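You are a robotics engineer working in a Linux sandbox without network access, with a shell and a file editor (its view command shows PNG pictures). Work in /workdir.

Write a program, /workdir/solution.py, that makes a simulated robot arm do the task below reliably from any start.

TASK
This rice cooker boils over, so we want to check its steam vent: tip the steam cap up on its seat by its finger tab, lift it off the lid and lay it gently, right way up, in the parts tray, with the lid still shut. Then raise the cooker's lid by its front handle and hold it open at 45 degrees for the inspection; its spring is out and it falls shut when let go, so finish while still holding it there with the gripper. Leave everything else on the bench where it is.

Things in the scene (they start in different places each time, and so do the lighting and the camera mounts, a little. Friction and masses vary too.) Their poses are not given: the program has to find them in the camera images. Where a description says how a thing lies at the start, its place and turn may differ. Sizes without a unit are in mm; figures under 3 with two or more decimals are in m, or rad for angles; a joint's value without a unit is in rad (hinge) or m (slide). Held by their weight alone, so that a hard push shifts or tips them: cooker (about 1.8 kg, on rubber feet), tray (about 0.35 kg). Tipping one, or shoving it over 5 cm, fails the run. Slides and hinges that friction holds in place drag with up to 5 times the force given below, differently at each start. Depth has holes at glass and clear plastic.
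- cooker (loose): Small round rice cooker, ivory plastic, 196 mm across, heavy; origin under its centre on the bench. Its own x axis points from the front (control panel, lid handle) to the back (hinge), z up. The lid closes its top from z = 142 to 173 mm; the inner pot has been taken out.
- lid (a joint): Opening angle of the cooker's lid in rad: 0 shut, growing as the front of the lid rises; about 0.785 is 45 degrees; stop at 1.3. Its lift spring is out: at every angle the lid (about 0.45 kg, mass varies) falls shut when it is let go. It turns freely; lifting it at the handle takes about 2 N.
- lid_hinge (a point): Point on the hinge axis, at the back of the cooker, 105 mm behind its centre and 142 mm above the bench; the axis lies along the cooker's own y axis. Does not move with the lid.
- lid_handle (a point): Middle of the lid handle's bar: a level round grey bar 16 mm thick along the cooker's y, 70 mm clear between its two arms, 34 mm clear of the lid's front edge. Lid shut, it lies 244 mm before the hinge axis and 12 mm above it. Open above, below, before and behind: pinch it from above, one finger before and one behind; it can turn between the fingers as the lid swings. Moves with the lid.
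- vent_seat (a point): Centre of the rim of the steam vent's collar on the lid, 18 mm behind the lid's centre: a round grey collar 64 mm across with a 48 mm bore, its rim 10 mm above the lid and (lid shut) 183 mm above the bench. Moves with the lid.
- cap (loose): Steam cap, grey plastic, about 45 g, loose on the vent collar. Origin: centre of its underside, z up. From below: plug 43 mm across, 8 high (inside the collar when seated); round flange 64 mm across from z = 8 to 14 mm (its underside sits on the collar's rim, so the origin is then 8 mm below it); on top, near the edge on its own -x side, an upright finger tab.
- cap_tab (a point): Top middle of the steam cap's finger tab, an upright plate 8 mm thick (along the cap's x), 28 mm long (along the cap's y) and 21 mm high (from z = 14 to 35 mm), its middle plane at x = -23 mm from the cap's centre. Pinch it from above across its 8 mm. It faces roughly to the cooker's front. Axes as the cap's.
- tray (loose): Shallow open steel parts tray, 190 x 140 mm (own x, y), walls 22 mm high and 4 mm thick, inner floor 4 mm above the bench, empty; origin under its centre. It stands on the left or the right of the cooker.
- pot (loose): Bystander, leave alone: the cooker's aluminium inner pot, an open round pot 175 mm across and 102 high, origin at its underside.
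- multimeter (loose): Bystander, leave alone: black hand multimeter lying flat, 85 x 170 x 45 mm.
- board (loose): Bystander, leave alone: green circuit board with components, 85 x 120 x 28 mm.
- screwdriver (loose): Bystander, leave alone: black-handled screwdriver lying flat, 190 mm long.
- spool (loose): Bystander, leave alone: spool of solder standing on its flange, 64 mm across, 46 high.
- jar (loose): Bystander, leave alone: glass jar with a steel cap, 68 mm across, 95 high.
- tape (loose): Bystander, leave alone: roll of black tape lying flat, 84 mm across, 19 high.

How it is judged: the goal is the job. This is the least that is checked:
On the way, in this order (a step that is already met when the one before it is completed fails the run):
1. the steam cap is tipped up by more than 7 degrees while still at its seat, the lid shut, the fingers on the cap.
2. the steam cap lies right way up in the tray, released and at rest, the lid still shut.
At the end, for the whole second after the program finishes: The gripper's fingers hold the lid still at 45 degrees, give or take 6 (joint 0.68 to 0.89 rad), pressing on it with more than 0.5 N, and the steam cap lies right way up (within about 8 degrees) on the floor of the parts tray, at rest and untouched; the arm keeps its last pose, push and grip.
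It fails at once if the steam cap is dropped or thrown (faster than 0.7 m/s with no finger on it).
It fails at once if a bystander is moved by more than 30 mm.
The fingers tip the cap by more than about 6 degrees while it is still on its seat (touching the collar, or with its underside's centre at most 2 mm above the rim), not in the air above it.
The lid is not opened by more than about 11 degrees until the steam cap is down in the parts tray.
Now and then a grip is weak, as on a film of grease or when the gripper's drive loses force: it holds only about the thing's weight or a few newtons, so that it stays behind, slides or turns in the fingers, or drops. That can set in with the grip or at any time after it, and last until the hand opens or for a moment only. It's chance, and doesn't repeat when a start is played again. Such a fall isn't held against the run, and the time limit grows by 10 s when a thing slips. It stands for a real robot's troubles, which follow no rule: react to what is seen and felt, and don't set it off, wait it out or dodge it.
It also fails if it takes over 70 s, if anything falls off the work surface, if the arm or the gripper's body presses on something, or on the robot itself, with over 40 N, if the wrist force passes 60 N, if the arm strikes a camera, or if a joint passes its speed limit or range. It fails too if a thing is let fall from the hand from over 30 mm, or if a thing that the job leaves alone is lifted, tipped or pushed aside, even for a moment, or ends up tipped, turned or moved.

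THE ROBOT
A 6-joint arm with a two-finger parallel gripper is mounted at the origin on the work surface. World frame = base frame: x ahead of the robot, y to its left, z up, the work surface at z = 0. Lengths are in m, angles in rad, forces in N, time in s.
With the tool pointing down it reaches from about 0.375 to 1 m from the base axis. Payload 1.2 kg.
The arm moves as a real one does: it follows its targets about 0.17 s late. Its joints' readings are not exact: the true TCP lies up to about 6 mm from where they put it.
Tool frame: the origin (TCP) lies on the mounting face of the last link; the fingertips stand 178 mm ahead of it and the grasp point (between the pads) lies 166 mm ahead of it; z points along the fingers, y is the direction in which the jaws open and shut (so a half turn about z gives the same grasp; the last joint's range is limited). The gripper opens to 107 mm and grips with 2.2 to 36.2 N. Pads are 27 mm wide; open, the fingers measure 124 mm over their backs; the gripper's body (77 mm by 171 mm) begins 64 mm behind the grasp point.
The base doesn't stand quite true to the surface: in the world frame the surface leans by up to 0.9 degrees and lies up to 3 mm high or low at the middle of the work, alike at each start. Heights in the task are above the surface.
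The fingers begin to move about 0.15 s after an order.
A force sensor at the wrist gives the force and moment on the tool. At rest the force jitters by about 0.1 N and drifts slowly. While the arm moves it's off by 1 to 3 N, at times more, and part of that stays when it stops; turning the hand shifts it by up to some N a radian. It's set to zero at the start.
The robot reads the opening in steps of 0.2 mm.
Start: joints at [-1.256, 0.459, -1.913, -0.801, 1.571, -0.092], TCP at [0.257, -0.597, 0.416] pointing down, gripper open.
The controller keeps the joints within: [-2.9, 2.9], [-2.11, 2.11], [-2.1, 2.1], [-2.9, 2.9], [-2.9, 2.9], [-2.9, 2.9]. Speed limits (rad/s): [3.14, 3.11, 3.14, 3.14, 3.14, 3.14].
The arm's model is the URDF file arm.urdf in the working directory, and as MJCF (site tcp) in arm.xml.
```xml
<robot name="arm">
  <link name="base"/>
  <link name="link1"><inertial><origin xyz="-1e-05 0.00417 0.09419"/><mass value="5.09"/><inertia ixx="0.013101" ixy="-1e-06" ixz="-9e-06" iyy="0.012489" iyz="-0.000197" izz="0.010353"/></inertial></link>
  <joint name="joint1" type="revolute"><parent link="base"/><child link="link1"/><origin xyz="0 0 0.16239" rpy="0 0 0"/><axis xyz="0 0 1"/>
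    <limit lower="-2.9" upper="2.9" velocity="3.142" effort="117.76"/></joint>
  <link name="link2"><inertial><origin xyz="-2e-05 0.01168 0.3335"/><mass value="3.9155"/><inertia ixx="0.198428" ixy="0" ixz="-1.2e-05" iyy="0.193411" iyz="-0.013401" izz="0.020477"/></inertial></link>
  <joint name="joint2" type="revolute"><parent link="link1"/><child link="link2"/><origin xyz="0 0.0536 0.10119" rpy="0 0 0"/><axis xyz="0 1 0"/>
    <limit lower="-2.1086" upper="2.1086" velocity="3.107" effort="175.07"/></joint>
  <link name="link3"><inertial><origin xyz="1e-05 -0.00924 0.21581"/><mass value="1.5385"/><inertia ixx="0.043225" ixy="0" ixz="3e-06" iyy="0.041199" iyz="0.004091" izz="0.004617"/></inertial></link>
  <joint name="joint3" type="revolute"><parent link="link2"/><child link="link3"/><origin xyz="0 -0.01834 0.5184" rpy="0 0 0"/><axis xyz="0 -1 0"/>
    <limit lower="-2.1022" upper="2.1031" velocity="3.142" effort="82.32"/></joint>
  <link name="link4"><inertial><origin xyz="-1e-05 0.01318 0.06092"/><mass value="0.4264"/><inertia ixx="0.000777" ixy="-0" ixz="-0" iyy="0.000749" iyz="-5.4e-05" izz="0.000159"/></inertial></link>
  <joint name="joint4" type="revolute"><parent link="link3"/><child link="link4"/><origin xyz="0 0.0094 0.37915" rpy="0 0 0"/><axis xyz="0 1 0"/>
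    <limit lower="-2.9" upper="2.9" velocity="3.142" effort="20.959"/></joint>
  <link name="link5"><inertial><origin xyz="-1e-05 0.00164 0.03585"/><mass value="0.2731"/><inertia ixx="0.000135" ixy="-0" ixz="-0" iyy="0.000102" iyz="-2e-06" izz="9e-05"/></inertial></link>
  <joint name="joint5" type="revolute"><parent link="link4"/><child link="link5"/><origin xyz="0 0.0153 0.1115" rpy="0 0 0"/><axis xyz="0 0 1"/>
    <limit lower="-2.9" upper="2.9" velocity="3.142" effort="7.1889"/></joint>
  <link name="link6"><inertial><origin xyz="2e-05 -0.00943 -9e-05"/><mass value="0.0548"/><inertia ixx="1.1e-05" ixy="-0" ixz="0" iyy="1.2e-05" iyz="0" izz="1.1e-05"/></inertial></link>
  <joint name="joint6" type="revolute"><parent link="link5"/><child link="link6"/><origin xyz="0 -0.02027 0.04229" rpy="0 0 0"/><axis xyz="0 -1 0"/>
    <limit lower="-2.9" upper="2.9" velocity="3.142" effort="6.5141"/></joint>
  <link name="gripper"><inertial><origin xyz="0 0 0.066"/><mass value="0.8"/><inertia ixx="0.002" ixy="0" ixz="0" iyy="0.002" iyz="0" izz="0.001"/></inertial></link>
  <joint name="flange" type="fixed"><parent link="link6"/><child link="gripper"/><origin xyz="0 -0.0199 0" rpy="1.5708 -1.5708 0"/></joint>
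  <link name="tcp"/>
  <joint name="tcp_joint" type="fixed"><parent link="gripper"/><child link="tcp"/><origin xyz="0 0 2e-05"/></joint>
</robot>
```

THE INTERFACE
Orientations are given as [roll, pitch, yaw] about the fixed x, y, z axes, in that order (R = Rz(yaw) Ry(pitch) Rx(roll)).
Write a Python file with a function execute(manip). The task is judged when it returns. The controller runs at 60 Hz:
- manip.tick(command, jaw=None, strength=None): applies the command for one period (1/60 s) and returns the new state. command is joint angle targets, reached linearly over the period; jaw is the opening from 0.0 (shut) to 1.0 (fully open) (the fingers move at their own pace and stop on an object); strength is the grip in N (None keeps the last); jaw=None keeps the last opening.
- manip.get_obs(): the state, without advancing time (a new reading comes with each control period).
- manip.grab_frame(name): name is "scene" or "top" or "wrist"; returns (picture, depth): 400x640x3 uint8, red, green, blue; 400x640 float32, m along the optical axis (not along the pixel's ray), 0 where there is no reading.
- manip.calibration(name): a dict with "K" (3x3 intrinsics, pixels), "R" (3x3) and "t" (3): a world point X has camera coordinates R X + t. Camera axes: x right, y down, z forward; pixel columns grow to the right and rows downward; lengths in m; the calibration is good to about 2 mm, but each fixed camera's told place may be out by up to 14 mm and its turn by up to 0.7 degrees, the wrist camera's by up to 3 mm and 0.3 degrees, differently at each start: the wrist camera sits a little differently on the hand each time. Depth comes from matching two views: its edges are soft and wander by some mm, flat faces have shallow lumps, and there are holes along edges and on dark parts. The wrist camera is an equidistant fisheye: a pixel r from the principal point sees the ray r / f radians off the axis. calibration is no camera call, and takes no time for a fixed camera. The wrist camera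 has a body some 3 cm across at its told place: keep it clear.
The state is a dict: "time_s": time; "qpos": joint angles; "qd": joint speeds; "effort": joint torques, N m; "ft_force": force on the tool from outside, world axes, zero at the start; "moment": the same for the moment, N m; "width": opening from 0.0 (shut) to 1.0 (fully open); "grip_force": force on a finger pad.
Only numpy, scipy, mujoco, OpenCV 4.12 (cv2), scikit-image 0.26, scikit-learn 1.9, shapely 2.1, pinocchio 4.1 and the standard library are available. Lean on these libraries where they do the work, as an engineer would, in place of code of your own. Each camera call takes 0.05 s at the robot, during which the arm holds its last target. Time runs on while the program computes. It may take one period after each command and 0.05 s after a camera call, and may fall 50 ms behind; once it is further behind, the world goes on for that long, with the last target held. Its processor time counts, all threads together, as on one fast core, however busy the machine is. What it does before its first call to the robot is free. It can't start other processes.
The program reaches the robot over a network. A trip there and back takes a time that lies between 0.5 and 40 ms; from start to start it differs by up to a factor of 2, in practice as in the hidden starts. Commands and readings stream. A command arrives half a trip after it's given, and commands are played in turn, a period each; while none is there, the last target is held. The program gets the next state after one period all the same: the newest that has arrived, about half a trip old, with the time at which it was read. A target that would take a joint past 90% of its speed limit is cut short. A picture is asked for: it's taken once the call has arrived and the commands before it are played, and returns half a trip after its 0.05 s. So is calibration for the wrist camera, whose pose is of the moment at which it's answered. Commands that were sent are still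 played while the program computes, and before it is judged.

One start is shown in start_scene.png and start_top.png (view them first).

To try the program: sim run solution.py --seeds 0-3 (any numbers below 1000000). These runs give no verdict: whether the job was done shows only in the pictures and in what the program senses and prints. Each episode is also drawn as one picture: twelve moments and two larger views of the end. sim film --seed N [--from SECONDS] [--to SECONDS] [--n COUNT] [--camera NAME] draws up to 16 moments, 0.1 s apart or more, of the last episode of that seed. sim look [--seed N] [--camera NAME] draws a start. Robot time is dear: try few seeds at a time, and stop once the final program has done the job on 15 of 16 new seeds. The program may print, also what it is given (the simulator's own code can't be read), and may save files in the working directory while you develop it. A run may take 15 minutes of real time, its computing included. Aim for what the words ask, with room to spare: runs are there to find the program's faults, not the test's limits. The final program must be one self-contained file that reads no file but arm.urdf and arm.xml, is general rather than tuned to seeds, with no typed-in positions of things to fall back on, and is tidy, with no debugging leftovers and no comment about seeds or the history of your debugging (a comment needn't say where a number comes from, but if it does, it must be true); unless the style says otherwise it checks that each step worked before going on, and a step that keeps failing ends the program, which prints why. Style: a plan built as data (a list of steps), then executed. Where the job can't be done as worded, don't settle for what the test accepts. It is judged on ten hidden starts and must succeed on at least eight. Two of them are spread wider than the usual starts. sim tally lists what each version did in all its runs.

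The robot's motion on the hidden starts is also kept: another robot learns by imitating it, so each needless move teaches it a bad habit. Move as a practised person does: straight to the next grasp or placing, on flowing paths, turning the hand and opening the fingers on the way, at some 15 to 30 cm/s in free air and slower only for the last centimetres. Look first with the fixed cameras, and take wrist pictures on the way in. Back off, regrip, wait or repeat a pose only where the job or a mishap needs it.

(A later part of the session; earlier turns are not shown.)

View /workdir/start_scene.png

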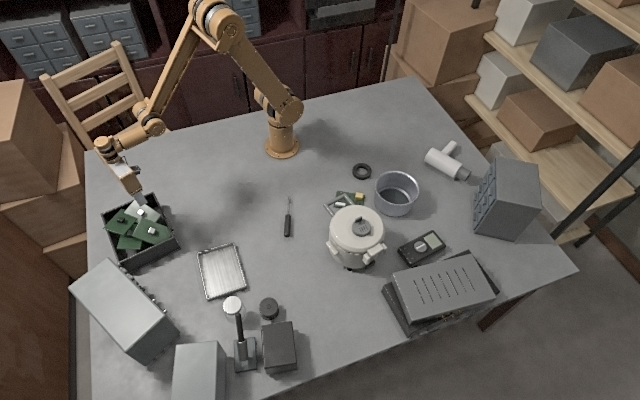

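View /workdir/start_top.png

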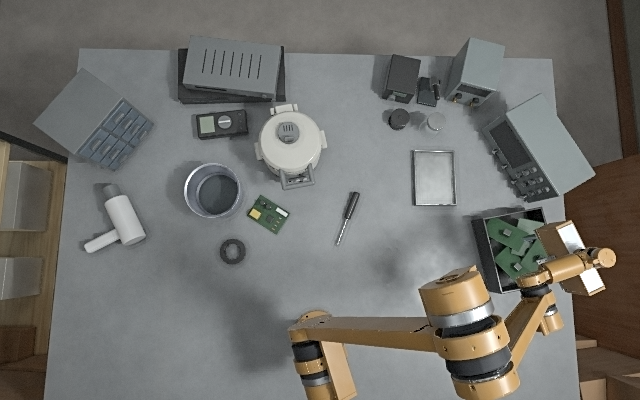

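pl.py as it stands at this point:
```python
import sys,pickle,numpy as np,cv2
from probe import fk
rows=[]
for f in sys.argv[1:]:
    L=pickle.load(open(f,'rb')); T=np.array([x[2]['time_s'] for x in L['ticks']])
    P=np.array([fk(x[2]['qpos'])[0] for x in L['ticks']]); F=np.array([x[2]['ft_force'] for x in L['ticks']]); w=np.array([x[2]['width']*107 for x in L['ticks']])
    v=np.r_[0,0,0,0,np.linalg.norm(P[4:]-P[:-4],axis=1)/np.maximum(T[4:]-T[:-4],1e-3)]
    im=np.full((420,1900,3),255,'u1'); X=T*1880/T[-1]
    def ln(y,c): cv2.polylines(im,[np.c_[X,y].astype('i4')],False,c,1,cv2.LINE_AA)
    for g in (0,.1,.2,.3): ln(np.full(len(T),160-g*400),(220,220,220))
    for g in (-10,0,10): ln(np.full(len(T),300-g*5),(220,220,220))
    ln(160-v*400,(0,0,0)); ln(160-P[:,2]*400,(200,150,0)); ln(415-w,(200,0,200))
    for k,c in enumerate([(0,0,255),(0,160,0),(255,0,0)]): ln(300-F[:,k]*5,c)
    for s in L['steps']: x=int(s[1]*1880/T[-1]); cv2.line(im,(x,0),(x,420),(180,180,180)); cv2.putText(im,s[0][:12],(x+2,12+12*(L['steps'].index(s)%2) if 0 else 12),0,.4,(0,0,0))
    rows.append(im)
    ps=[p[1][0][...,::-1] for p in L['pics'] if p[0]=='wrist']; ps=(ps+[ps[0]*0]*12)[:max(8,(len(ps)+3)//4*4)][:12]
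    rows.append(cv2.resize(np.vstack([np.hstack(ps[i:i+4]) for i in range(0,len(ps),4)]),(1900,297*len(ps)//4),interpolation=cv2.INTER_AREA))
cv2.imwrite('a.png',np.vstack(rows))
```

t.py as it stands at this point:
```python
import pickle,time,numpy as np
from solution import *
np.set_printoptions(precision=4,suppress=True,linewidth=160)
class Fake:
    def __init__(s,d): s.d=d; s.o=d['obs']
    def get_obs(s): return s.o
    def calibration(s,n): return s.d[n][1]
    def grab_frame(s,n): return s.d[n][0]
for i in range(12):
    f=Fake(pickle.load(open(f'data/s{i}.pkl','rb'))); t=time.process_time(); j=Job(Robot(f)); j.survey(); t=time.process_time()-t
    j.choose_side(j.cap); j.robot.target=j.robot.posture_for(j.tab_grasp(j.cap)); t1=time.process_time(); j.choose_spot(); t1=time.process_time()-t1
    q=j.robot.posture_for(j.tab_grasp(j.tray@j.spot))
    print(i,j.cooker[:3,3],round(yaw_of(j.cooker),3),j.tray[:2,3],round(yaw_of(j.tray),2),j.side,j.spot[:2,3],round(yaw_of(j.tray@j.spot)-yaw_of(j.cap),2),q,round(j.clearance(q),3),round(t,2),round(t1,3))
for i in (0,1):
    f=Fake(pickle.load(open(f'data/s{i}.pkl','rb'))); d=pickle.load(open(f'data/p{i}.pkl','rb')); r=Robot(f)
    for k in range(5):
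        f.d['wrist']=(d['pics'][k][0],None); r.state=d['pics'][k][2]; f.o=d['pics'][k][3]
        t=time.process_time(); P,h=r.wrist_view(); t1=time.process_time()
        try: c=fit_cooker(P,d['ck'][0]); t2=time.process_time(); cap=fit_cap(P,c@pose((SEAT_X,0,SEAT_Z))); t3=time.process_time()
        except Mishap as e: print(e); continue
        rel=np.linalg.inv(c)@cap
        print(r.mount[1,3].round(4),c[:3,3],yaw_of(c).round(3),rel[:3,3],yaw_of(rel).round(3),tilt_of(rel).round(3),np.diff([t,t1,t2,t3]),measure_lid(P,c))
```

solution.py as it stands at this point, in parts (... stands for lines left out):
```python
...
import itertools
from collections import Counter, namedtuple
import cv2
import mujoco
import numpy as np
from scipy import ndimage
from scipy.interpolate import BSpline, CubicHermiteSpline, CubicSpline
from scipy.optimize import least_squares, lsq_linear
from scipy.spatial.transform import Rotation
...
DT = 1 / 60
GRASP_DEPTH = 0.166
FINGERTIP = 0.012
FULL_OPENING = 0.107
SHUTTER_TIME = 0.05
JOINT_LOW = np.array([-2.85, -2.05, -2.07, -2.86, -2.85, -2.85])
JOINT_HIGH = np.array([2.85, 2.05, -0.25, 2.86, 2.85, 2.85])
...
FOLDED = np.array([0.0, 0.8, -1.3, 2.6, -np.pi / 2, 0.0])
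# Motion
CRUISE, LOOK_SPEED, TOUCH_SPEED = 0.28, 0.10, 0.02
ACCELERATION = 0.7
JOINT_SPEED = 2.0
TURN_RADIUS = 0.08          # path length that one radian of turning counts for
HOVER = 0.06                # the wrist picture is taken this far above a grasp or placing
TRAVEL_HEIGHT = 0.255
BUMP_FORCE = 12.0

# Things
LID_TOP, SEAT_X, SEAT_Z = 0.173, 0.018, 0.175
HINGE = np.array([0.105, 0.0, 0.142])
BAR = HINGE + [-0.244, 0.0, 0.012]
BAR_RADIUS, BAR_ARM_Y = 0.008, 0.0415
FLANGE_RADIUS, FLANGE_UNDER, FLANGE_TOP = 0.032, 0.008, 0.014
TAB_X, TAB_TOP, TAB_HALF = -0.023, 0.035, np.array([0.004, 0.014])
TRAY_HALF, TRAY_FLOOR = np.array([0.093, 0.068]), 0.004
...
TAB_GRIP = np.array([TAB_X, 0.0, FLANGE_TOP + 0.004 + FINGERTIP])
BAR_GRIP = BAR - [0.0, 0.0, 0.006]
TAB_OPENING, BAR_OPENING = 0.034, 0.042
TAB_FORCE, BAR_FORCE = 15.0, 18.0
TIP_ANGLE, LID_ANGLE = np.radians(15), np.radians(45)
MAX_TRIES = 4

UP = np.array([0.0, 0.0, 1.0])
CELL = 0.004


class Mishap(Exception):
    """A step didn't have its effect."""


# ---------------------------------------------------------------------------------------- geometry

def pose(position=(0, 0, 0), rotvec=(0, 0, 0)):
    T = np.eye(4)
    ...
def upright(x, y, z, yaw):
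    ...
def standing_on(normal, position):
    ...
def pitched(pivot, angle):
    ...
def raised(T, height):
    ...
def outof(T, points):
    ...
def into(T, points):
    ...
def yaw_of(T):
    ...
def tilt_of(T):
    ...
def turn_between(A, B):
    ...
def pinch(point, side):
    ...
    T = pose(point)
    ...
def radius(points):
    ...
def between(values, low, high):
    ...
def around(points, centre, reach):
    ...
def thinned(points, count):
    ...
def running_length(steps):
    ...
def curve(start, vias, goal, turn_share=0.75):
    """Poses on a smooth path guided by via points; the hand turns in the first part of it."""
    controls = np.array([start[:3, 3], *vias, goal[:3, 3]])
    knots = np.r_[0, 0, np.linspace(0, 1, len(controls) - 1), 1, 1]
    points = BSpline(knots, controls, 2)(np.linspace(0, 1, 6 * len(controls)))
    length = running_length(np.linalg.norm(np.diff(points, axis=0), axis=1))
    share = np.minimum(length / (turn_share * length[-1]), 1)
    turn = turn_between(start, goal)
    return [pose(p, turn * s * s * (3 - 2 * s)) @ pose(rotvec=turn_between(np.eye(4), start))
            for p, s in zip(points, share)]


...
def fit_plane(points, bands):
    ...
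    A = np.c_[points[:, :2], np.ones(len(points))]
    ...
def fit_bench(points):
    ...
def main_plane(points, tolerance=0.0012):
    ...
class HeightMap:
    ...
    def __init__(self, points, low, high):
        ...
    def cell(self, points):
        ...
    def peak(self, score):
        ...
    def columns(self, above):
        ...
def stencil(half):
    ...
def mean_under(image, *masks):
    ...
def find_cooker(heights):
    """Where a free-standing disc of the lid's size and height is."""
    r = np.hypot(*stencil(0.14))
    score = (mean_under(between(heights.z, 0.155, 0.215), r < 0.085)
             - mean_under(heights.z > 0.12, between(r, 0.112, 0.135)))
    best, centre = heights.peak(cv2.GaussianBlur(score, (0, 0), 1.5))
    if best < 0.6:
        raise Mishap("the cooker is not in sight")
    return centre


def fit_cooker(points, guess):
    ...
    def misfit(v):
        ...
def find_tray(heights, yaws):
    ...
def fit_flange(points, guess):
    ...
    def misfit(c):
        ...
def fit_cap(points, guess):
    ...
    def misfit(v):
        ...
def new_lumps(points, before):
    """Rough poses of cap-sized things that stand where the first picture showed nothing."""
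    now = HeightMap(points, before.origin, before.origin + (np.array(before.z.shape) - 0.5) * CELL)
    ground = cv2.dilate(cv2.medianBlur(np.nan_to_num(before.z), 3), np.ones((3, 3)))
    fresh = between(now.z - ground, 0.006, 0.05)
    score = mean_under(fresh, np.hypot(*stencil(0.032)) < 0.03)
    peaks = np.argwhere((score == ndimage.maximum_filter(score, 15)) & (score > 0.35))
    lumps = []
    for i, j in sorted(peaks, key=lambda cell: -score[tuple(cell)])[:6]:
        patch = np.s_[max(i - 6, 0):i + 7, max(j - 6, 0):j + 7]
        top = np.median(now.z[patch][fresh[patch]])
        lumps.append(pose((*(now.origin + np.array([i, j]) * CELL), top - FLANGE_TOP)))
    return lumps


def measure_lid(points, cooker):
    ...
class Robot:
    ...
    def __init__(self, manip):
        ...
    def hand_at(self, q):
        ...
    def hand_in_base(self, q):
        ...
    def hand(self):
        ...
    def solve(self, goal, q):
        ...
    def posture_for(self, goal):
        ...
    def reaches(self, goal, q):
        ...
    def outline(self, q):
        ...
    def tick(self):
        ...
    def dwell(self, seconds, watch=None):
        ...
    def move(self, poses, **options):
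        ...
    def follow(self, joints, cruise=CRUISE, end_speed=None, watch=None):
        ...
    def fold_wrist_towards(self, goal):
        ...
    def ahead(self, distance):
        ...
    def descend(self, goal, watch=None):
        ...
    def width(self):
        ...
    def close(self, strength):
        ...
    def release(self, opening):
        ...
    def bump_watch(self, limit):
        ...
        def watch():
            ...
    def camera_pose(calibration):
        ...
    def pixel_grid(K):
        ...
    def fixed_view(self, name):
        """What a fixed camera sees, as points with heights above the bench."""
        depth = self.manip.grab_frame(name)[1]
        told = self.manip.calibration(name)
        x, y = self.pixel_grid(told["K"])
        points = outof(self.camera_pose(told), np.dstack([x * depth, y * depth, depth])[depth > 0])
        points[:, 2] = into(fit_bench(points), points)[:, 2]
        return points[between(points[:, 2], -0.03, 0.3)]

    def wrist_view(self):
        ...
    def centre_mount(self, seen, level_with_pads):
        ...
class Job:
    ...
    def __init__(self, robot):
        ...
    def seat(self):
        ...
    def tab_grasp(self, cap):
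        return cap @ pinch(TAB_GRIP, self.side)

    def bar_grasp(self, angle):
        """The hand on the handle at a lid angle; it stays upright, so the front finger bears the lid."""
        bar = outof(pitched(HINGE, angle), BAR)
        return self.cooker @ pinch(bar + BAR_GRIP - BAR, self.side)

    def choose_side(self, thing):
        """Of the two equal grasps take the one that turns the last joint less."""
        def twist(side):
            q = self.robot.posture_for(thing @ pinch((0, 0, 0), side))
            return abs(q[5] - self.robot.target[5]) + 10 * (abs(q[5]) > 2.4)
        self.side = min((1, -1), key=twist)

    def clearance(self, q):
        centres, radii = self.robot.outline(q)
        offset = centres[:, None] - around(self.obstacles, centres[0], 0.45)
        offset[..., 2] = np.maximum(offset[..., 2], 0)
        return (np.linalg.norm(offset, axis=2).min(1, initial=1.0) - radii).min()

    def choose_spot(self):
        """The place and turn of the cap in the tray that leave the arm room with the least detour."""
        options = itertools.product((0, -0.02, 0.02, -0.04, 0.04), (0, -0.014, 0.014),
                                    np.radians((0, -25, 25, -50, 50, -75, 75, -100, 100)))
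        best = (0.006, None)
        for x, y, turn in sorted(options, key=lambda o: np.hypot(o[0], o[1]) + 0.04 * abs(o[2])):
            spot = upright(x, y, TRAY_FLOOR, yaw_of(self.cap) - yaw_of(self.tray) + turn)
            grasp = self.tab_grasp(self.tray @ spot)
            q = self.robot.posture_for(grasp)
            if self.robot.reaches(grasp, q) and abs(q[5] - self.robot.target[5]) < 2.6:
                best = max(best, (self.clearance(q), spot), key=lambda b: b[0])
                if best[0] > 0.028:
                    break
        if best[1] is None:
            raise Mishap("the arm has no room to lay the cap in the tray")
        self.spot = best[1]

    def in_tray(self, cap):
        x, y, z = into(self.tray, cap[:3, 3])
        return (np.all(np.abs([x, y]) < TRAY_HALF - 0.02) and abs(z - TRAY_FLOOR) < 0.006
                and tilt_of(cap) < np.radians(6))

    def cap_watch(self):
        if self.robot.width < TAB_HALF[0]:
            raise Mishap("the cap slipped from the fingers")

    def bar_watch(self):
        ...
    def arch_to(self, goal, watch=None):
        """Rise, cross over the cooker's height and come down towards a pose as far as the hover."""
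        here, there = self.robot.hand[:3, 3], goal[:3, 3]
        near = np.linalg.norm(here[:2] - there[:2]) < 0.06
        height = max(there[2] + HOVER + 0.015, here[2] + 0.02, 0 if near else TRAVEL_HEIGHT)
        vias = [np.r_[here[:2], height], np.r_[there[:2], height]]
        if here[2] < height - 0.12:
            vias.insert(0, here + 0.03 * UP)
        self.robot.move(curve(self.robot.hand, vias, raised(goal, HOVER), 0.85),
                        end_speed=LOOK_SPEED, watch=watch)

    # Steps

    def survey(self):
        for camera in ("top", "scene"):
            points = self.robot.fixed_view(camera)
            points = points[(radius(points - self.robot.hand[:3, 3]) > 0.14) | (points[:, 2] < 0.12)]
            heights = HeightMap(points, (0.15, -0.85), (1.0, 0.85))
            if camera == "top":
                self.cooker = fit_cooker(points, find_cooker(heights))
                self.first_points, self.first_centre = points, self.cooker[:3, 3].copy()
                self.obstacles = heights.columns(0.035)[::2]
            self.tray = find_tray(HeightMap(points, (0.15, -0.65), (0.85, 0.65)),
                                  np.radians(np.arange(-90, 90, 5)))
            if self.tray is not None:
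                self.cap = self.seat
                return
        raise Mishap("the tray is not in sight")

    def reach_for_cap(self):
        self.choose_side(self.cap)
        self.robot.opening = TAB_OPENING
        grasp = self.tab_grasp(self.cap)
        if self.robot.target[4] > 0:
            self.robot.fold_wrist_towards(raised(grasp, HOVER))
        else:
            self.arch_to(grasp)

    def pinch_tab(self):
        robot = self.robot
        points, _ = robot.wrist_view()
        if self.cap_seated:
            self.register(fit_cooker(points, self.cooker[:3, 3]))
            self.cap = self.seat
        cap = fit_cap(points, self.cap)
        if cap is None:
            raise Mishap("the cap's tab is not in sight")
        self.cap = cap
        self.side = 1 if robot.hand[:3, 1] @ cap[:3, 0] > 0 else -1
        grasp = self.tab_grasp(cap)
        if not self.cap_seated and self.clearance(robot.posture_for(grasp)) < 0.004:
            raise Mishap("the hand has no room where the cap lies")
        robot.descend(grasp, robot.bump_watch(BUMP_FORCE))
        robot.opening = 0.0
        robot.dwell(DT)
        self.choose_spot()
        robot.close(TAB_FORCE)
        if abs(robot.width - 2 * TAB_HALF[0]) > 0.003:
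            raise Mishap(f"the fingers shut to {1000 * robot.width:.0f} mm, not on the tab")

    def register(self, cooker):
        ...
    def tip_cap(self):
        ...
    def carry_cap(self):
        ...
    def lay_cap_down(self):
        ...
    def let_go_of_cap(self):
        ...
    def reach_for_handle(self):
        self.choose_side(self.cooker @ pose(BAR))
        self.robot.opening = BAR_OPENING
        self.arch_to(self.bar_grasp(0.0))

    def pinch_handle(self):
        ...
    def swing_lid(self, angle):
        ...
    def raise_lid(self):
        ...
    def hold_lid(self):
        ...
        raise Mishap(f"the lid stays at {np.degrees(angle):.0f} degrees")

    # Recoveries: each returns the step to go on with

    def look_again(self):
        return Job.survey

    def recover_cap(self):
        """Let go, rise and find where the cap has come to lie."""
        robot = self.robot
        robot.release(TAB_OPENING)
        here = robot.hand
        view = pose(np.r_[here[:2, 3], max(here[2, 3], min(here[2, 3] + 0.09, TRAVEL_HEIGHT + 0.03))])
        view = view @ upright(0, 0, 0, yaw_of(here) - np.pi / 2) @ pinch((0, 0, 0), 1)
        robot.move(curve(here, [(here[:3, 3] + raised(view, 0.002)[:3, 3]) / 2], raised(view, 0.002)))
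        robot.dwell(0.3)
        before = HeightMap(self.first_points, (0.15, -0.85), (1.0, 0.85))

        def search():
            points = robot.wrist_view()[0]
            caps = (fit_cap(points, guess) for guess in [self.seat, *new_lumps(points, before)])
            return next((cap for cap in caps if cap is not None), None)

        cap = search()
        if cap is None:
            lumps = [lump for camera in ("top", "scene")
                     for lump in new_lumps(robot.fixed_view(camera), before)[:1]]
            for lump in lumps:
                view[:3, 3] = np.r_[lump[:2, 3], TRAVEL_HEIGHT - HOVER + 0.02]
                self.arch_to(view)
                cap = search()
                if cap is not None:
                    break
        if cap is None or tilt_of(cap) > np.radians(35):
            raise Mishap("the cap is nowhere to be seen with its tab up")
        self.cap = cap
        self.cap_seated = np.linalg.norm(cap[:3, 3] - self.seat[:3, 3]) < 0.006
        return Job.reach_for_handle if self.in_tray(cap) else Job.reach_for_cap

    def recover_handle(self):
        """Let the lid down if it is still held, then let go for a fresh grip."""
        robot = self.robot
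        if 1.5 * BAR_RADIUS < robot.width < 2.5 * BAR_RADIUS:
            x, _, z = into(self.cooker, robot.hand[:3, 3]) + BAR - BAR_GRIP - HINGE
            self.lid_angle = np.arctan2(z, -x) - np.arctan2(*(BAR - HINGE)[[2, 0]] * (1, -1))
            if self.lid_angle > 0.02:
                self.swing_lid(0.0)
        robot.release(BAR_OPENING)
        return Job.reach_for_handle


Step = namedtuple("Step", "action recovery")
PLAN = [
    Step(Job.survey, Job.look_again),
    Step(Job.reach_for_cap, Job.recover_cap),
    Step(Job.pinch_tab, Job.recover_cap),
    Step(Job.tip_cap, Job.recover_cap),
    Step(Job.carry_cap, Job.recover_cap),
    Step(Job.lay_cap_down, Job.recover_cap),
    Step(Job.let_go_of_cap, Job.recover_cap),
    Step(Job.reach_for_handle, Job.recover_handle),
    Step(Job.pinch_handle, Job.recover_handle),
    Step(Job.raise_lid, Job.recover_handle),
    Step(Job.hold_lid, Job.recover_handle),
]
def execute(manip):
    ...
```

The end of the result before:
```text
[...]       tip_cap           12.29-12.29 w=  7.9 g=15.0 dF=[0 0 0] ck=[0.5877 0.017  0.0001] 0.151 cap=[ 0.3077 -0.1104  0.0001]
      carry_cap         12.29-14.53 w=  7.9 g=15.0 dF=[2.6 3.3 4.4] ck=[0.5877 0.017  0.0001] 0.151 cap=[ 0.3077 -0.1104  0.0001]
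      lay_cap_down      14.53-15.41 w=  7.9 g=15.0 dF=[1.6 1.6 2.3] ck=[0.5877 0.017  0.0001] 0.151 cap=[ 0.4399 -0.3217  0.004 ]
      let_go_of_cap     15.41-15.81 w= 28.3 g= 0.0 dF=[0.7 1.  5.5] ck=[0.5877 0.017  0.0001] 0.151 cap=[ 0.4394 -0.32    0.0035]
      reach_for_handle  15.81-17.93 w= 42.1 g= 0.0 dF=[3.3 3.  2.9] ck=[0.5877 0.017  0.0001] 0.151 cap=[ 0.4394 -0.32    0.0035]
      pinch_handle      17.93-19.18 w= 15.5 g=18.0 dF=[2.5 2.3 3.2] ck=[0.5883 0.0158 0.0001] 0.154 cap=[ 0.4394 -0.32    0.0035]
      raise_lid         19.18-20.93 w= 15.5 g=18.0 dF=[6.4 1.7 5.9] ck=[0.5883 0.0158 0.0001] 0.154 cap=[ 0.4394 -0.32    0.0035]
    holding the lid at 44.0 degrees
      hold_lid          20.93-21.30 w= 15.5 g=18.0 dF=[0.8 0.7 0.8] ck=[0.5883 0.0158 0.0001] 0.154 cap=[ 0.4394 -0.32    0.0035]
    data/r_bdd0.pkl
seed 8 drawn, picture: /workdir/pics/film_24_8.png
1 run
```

```bash
cd /workdir; python pl.py data/r_0e8c.pkl data/r_bdd0.pkl
```

View /workdir/a.png

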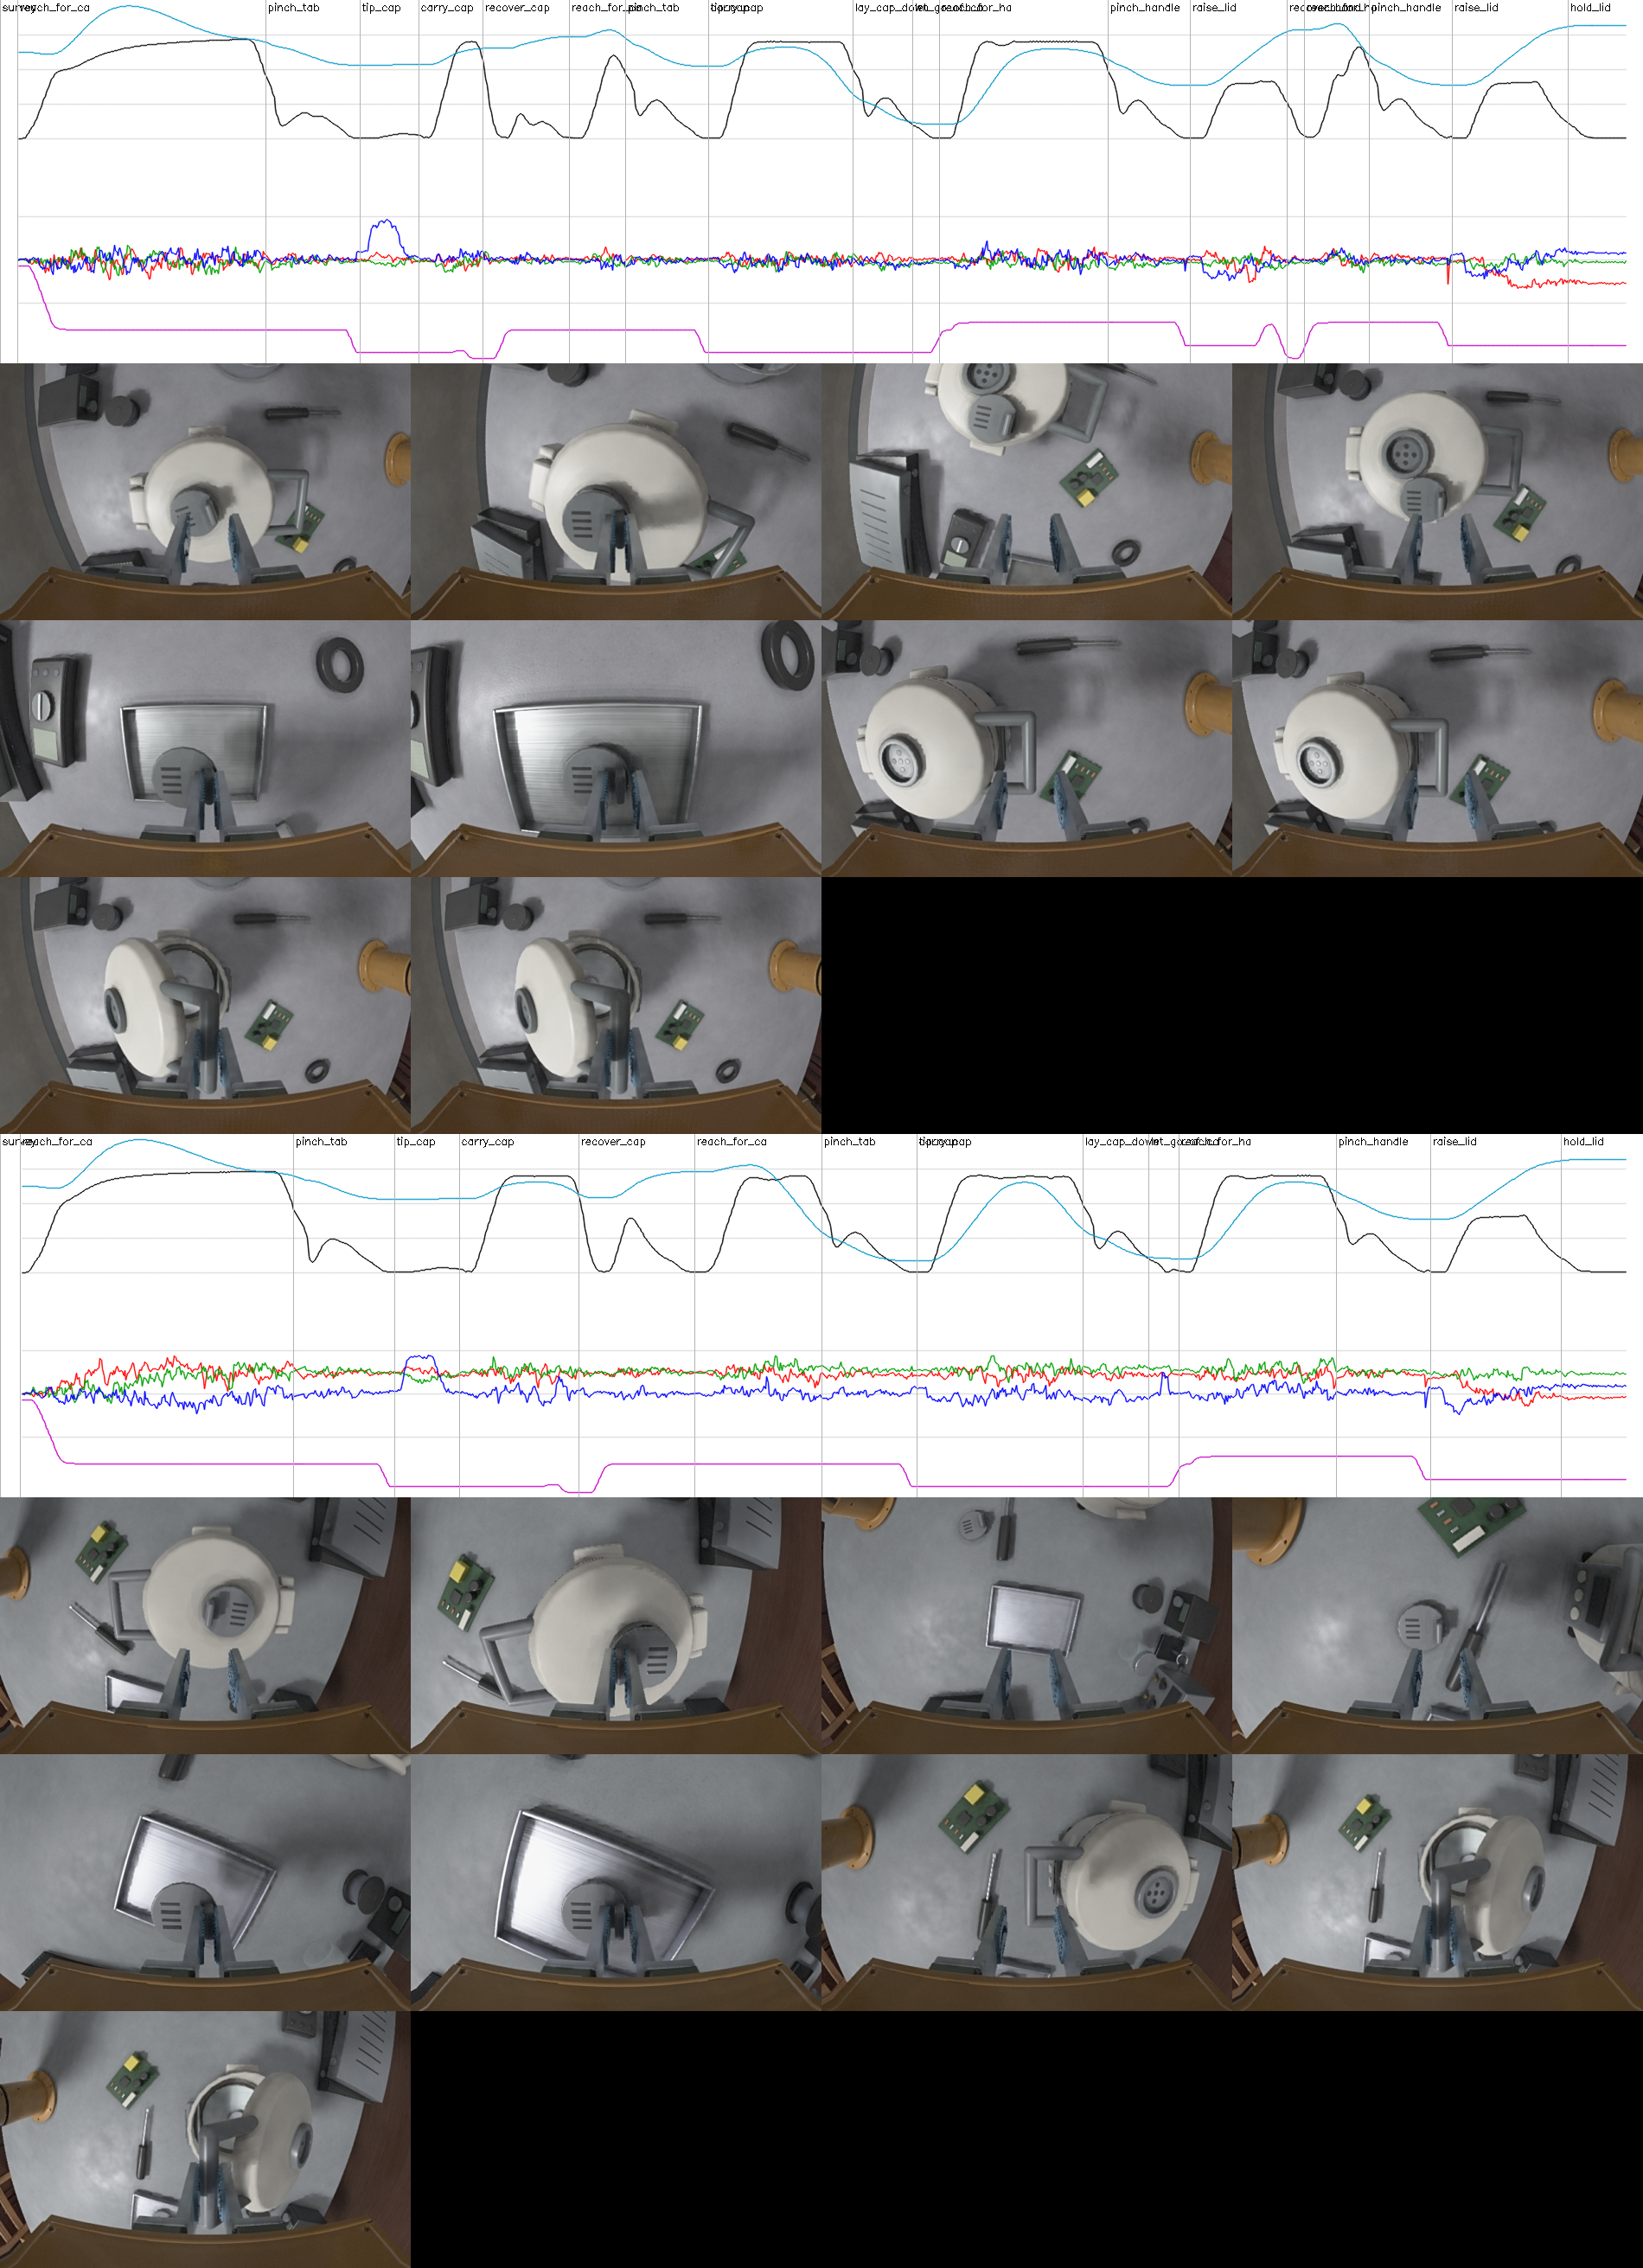

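```bash
cd /workdir; python - <<'E'
s=open('solution.py').read()
def rep(a,b):
    global s
    assert s.count(a)==1,a
    s=s.replace(a,b)
def between(a,b,new):
    global s
    i=s.index(a); j=s.index(b,i); s=s[:i]+new+s[j:]
rep("""             - mean_under(heights.z > 0.12""","""             - 2 * mean_under(heights.z > 0.12""")
rep("if best < 0.6:","if best < 0.5:")
rep("CELL = 0.004\n","CELL = 0.004\nWORK_AREA = (0.15, -0.85), (1.0, 0.85)\n")
rep("""    now = HeightMap(points, before.origin, before.origin + (np.array(before.z.shape) - 0.5) * CELL)
""","""    now = HeightMap(points, *WORK_AREA)
""")
rep("""    turn = turn_between(start, goal)
    return [pose(p, turn * s * s * (3 - 2 * s)) @ pose(rotvec=turn_between(np.eye(4), start))
            for p, s in zip(points, share)]
""","""    turn = turn_between(start, goal)
    attitude = pose(-start[:3, 3]) @ start
    return [pose(p, turn * s * s * (3 - 2 * s)) @ attitude for p, s in zip(points, share)]
""")
between("    def choose_side","    def clearance",'''    def choose_side(self, thing, point):
        """Of the two equal grasps take the one that has room and turns the last joint less."""
        def cost(side):
            q = self.robot.posture_for(thing @ pinch(point, side))
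            return abs(q[5] - self.robot.target[5]) + 5 * (abs(q[5]) > 2.4) + 10 * (self.clearance(q) < MIN_ROOM)
        self.side = min((1, -1), key=cost)

''')
rep("BUMP_FORCE = 12.0\n","BUMP_FORCE = 12.0\nMIN_ROOM, AMPLE_ROOM = 0.006, 0.028\n")
between("    def choose_spot","    def in_tray",'''    def choose_spot(self):
        """The place and turn of the cap in the tray that leave the arm room with the least detour."""
        options = itertools.product((0, -0.022, 0.022, -0.045, 0.045), (0, -0.018, 0.018),
                                    np.radians((0, -25, 25, -50, 50, -75, 75, -100, 100)))
        front_finger = np.array([(TAB_X - TAB_OPENING / 2 - 0.009, y, 0) for y in (-0.014, 0.014)])
        self.spot, most_room = None, MIN_ROOM
        for x, y, turn in sorted(options, key=lambda o: np.hypot(o[0], o[1]) + 0.04 * abs(o[2])):
            spot = upright(x, y, TRAY_FLOOR, yaw_of(self.cap) - yaw_of(self.tray) + turn)
            if np.any(np.abs(outof(spot, front_finger)[:, :2]) > TRAY_HALF - 0.008):
                continue
            grasp = self.tab_grasp(self.tray @ spot)
            q = self.robot.posture_for(grasp)
            if self.robot.reaches(grasp, q) and abs(q[5] - self.robot.target[5]) < 2.6:
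                room = self.clearance(q)
                if room > most_room:
                    self.spot, most_room = spot, room
                if room > AMPLE_ROOM:
                    break
        if self.spot is None:
            raise Mishap("the arm has no room to lay the cap in the tray")

''')
between("        height = max(there[2]","        self.robot.move(curve(self.robot.hand, vias, raised",'''        height = max(there[2] + HOVER + 0.015, 0 if near else TRAVEL_HEIGHT)
        vias = [np.r_[there[:2], height]]
        if here[2] < height - 0.002:
            vias.insert(0, np.r_[here[:2], height])
        if here[2] < height - 0.12:
            vias.insert(0, here + 0.03 * UP)
''')
between("    def survey","        self.robot.opening = TAB_OPENING\n        grasp",'''    def survey(self):
        def tray_in(points):
            return find_tray(HeightMap(points, (0.15, -0.65), (0.85, 0.65)), np.radians(np.arange(-90, 90, 5)))

        points = self.robot.fixed_view("top")
        heights = HeightMap(points, *WORK_AREA)
        self.cooker = fit_cooker(points, find_cooker(heights))
        self.cap = self.seat
        self.first_points, self.first_centre = points, self.cooker[:3, 3].copy()
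        self.obstacles = heights.columns(0.035)[::2]
        self.tray = tray_in(points)
        if self.tray is None:
            points = self.robot.fixed_view("scene")
            points[:, :2] += (self.first_centre - fit_cooker(points, self.first_centre)[:3, 3])[:2]
            self.tray = tray_in(points)
        if self.tray is None:
            raise Mishap("the tray is not in sight")

    def reach_for_cap(self):
        self.choose_side(self.cap, TAB_GRIP)
''')
rep('''        return points[between(points[:, 2], -0.03, 0.3)]
''','''        own = (radius(points - self.hand[:3, 3]) < 0.14) & (points[:, 2] > 0.12)
        return points[between(points[:, 2], -0.03, 0.3) & ~own]
''')
rep('"""What a fixed camera sees, as points','"""What a fixed camera sees besides the hand, as points')
rep("""        grasp = self.tab_grasp(cap)
        if not self.cap_seated and self.clearance(robot.posture_for(grasp)) < 0.004:
            raise Mishap("the hand has no room where the cap lies")
        robot.descend(grasp,""","""        robot.descend(self.tab_grasp(cap),""")
rep("self.choose_side(self.cooker @ pose(BAR))","self.choose_side(self.cooker, BAR_GRIP)")
between("    def recover_cap","    def recover_handle",'''    def search_for_cap(self):
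        """Look from where the hand is; then from above what the fixed cameras suggest, and the lid."""
        robot = self.robot
        before = HeightMap(self.first_points, *WORK_AREA)

        def look():
            points = robot.wrist_view()[0]
            caps = (fit_cap(points, guess) for guess in [self.seat, *new_lumps(points, before)])
            return next((cap for cap in caps if cap is not None and tilt_of(cap) < np.radians(35)), None)

        cap = look()
        if cap is not None:
            return cap
        lumps = [lump for camera in ("scene", "top") for lump in new_lumps(robot.fixed_view(camera), before)[:1]]
        for place in [*lumps, self.seat]:
            if 0.3 < np.hypot(*place[:2, 3]) < 0.72:
                self.arch_to(self.level_hand(place[:2, 3], TRAVEL_HEIGHT + 0.02 - HOVER))
                robot.dwell(0.2)
                cap = look()
                if cap is not None:
                    return cap
        raise Mishap("the cap is nowhere to be seen with its tab up")

    def recover_cap(self):
        """Let go, rise and find where the cap has come to lie."""
        robot = self.robot
        robot.release(TAB_OPENING)
        here = robot.hand
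        rise = np.clip(TRAVEL_HEIGHT + 0.02 - here[2, 3], 0.005, 0.09)
        robot.move(curve(here, [here[:3, 3] + rise / 2 * UP], self.level_hand(here[:2, 3], here[2, 3] + rise)))
        robot.dwell(0.3)
        self.cap = self.search_for_cap()
        if self.in_tray(self.cap):
            return Job.reach_for_handle
        self.cap_seated = np.linalg.norm(self.cap[:3, 3] - self.seat[:3, 3]) < 0.006
        self.choose_side(self.cap, TAB_GRIP)
        if self.clearance(robot.posture_for(self.tab_grasp(self.cap))) < MIN_ROOM:
            raise Mishap("the hand has no room where the cap lies")
        return Job.reach_for_cap

''')
rep('''    def choose_side''','''    def level_hand(self, place, height):
        """The hand pointing straight down at a place, turned as it is now."""
        return upright(*place, height, yaw_of(self.robot.hand) - np.pi / 2) @ pinch((0, 0, 0), 1)

    def choose_side''')
between("        if 1.5 * BAR_RADIUS < robot.width","        robot.release(BAR_OPENING)",'''        if abs(robot.width - 2 * BAR_RADIUS) < 0.003:
            rise = robot.hand[2, 3] - self.bar_grasp(0.0)[2, 3]
            self.lid_angle = np.arcsin(np.clip(rise / np.linalg.norm(BAR - HINGE), 0, 1))
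            if self.lid_angle > 0.02:
                self.swing_lid(0.0)
''')
open('solution.py','w').write(s)
E
cat > t5.py <<'E'
exec(open('t.py').read().split('for i in range(12)')[0])
import solution as S
ft=S.find_tray
for i in range(12):
    f=Fake(pickle.load(open(f'data/s{i}.pkl','rb'))); j=Job(Robot(f)); j.survey(); a=j.tray
    H=HeightMap(j.first_points,*WORK_AREA); r=np.hypot(*stencil(0.14))
    sc=cv2.GaussianBlur(mean_under(between(H.z,.155,.215),r<.085)-2*mean_under(H.z>.12,between(r,.112,.135)),(0,0),1.5); m=sc.max(); u,v=np.unravel_index(sc.argmax(),sc.shape); sc[u-25:u+25,v-25:v+25]=0
    n=[0]
    def once(*x):
        n[0]+=1; return None if n[0]==1 else ft(*x)
    S.find_tray=once
    try: j.survey(); b=j.tray[:2,3]-a[:2,3]
    except Mishap as e: b=e
    S.find_tray=ft; print(i,round(m,2),round(sc.max(),2),'scene tray diff',b)
# kinematic sweep over wide layouts, against the fixed clutter of one picture
rng=np.random.default_rng(0); base=Job(Robot(Fake(pickle.load(open('data/s10.pkl','rb'))))); base.survey()
O=base.obstacles; O=O[(np.abs(O[:,1])>.54)|(O[:,0]>.77)]
class Kin(Fake):
    def tick(s,q,**k): s.Q.append(np.array(q)); s.o=dict(s.o,qpos=q); return s.o
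for n in range(80):
    f=Kin(pickle.load(open('data/s10.pkl','rb'))); f.Q=[]; j=Job(Robot(f)); r=j.robot
    j.cooker=upright(rng.uniform(.48,.67),rng.uniform(-.2,.2),0,rng.uniform(-1.15,1.15))
    while 1:
        j.tray=upright(rng.uniform(.28,.6),rng.choice([-1,1])*rng.uniform(.22,.48),0,rng.uniform(-.4,.4))
        if np.linalg.norm(j.tray[:2,3]-j.cooker[:2,3])>.21: break
    g=np.mgrid[-.15:.15:.008,-.15:.15:.008].reshape(2,-1).T; k=(radius(g)<.098)|((np.abs(g[:,1])<.048)&(g[:,0]<.12))
    j.obstacles=np.vstack([O,outof(j.cooker,np.c_[g[k],np.where(radius(g[k])<.098,.173,.162)])]); j.cap=j.seat@upright(0,0,0,rng.uniform(-.3,.3))
    err=[]
    def e(T): h=r.hand; err.append((round(1000*np.linalg.norm(h[:3,3]-T[:3,3]),1),round(np.degrees(np.linalg.norm(turn_between(h,T))),1)))
    try:
        j.reach_for_cap(); r.descend(j.tab_grasp(j.cap)); e(j.tab_grasp(j.cap)); j.choose_spot()
        r.move([j.tab_grasp(j.cap@pitched((-.032,0,.008),-a)) for a in np.linspace(0,TIP_ANGLE,8)],cruise=.05)
        j.cap_watch=j.bar_watch=lambda:None; j.carry_cap(); G=j.tab_grasp(j.tray@j.spot); r.descend(G); e(G)
        j.reach_for_handle(); r.descend(j.bar_grasp(0)); e(j.bar_grasp(0)); j.raise_lid(); e(j.bar_grasp(LID_ANGLE))
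        Q=np.array(f.Q); cl=min(j.clearance(q) for q in Q[::4]); sp=np.abs(np.diff(Q,axis=0)).max()*60; E=np.array(err)
        if cl<.015 or sp>2.3 or E[:,0].max()>1 or E[:3,1].max()>2 or E[3,1]>12 or np.abs(Q).max()>2.88: print(n,j.cooker[:2,3],round(yaw_of(j.cooker),2),j.tray[:2,3],E.ravel(),round(cl,3),round(sp,2),np.abs(Q).max(0))
    except Mishap as x: print(n,j.cooker[:2,3],j.tray[:2,3],x)
E
OPENBLAS_NUM_THREADS=1 python t5.py
```

```text
0 0.83 0.48 scene tray diff [-0.012  0.004]
1 0.83 0.46 scene tray diff [-0.004  0.004]
2 0.83 0.45 scene tray diff [-0.008  0.004]
3 0.83 0.46 scene tray diff [-0.012  0.004]
4 0.82 0.45 scene tray diff [-0.016  0.004]
5 0.83 0.45 scene tray diff [0.    0.008]
6 0.81 0.46 scene tray diff [-0.004  0.   ]
7 0.81 0.46 scene tray diff [-0.004  0.008]
8 0.83 0.47 scene tray diff [-0.004  0.   ]
9 0.82 0.46 scene tray diff [-0.004  0.004]
10 0.84 0.46 scene tray diff [-0.004  0.004]
11 0.83 0.47 scene tray diff [-0.012  0.004]
3 [0.603  0.0462] -0.27 [ 0.5991 -0.475 ] [0.  0.  0.  2.8 0.  0.  0.  0. ] 0.031 1.98 [1.256  1.4331 1.9129 2.8639 1.5893 1.7631]
12 [0.6664 0.1829] -0.81 [0.5912 0.4514] [0.  3.2 0.  1.7 0.  0.  0.  9.5] 0.031 1.99 [1.2559 1.4244 1.9127 2.861  1.5777 1.525 ]
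```

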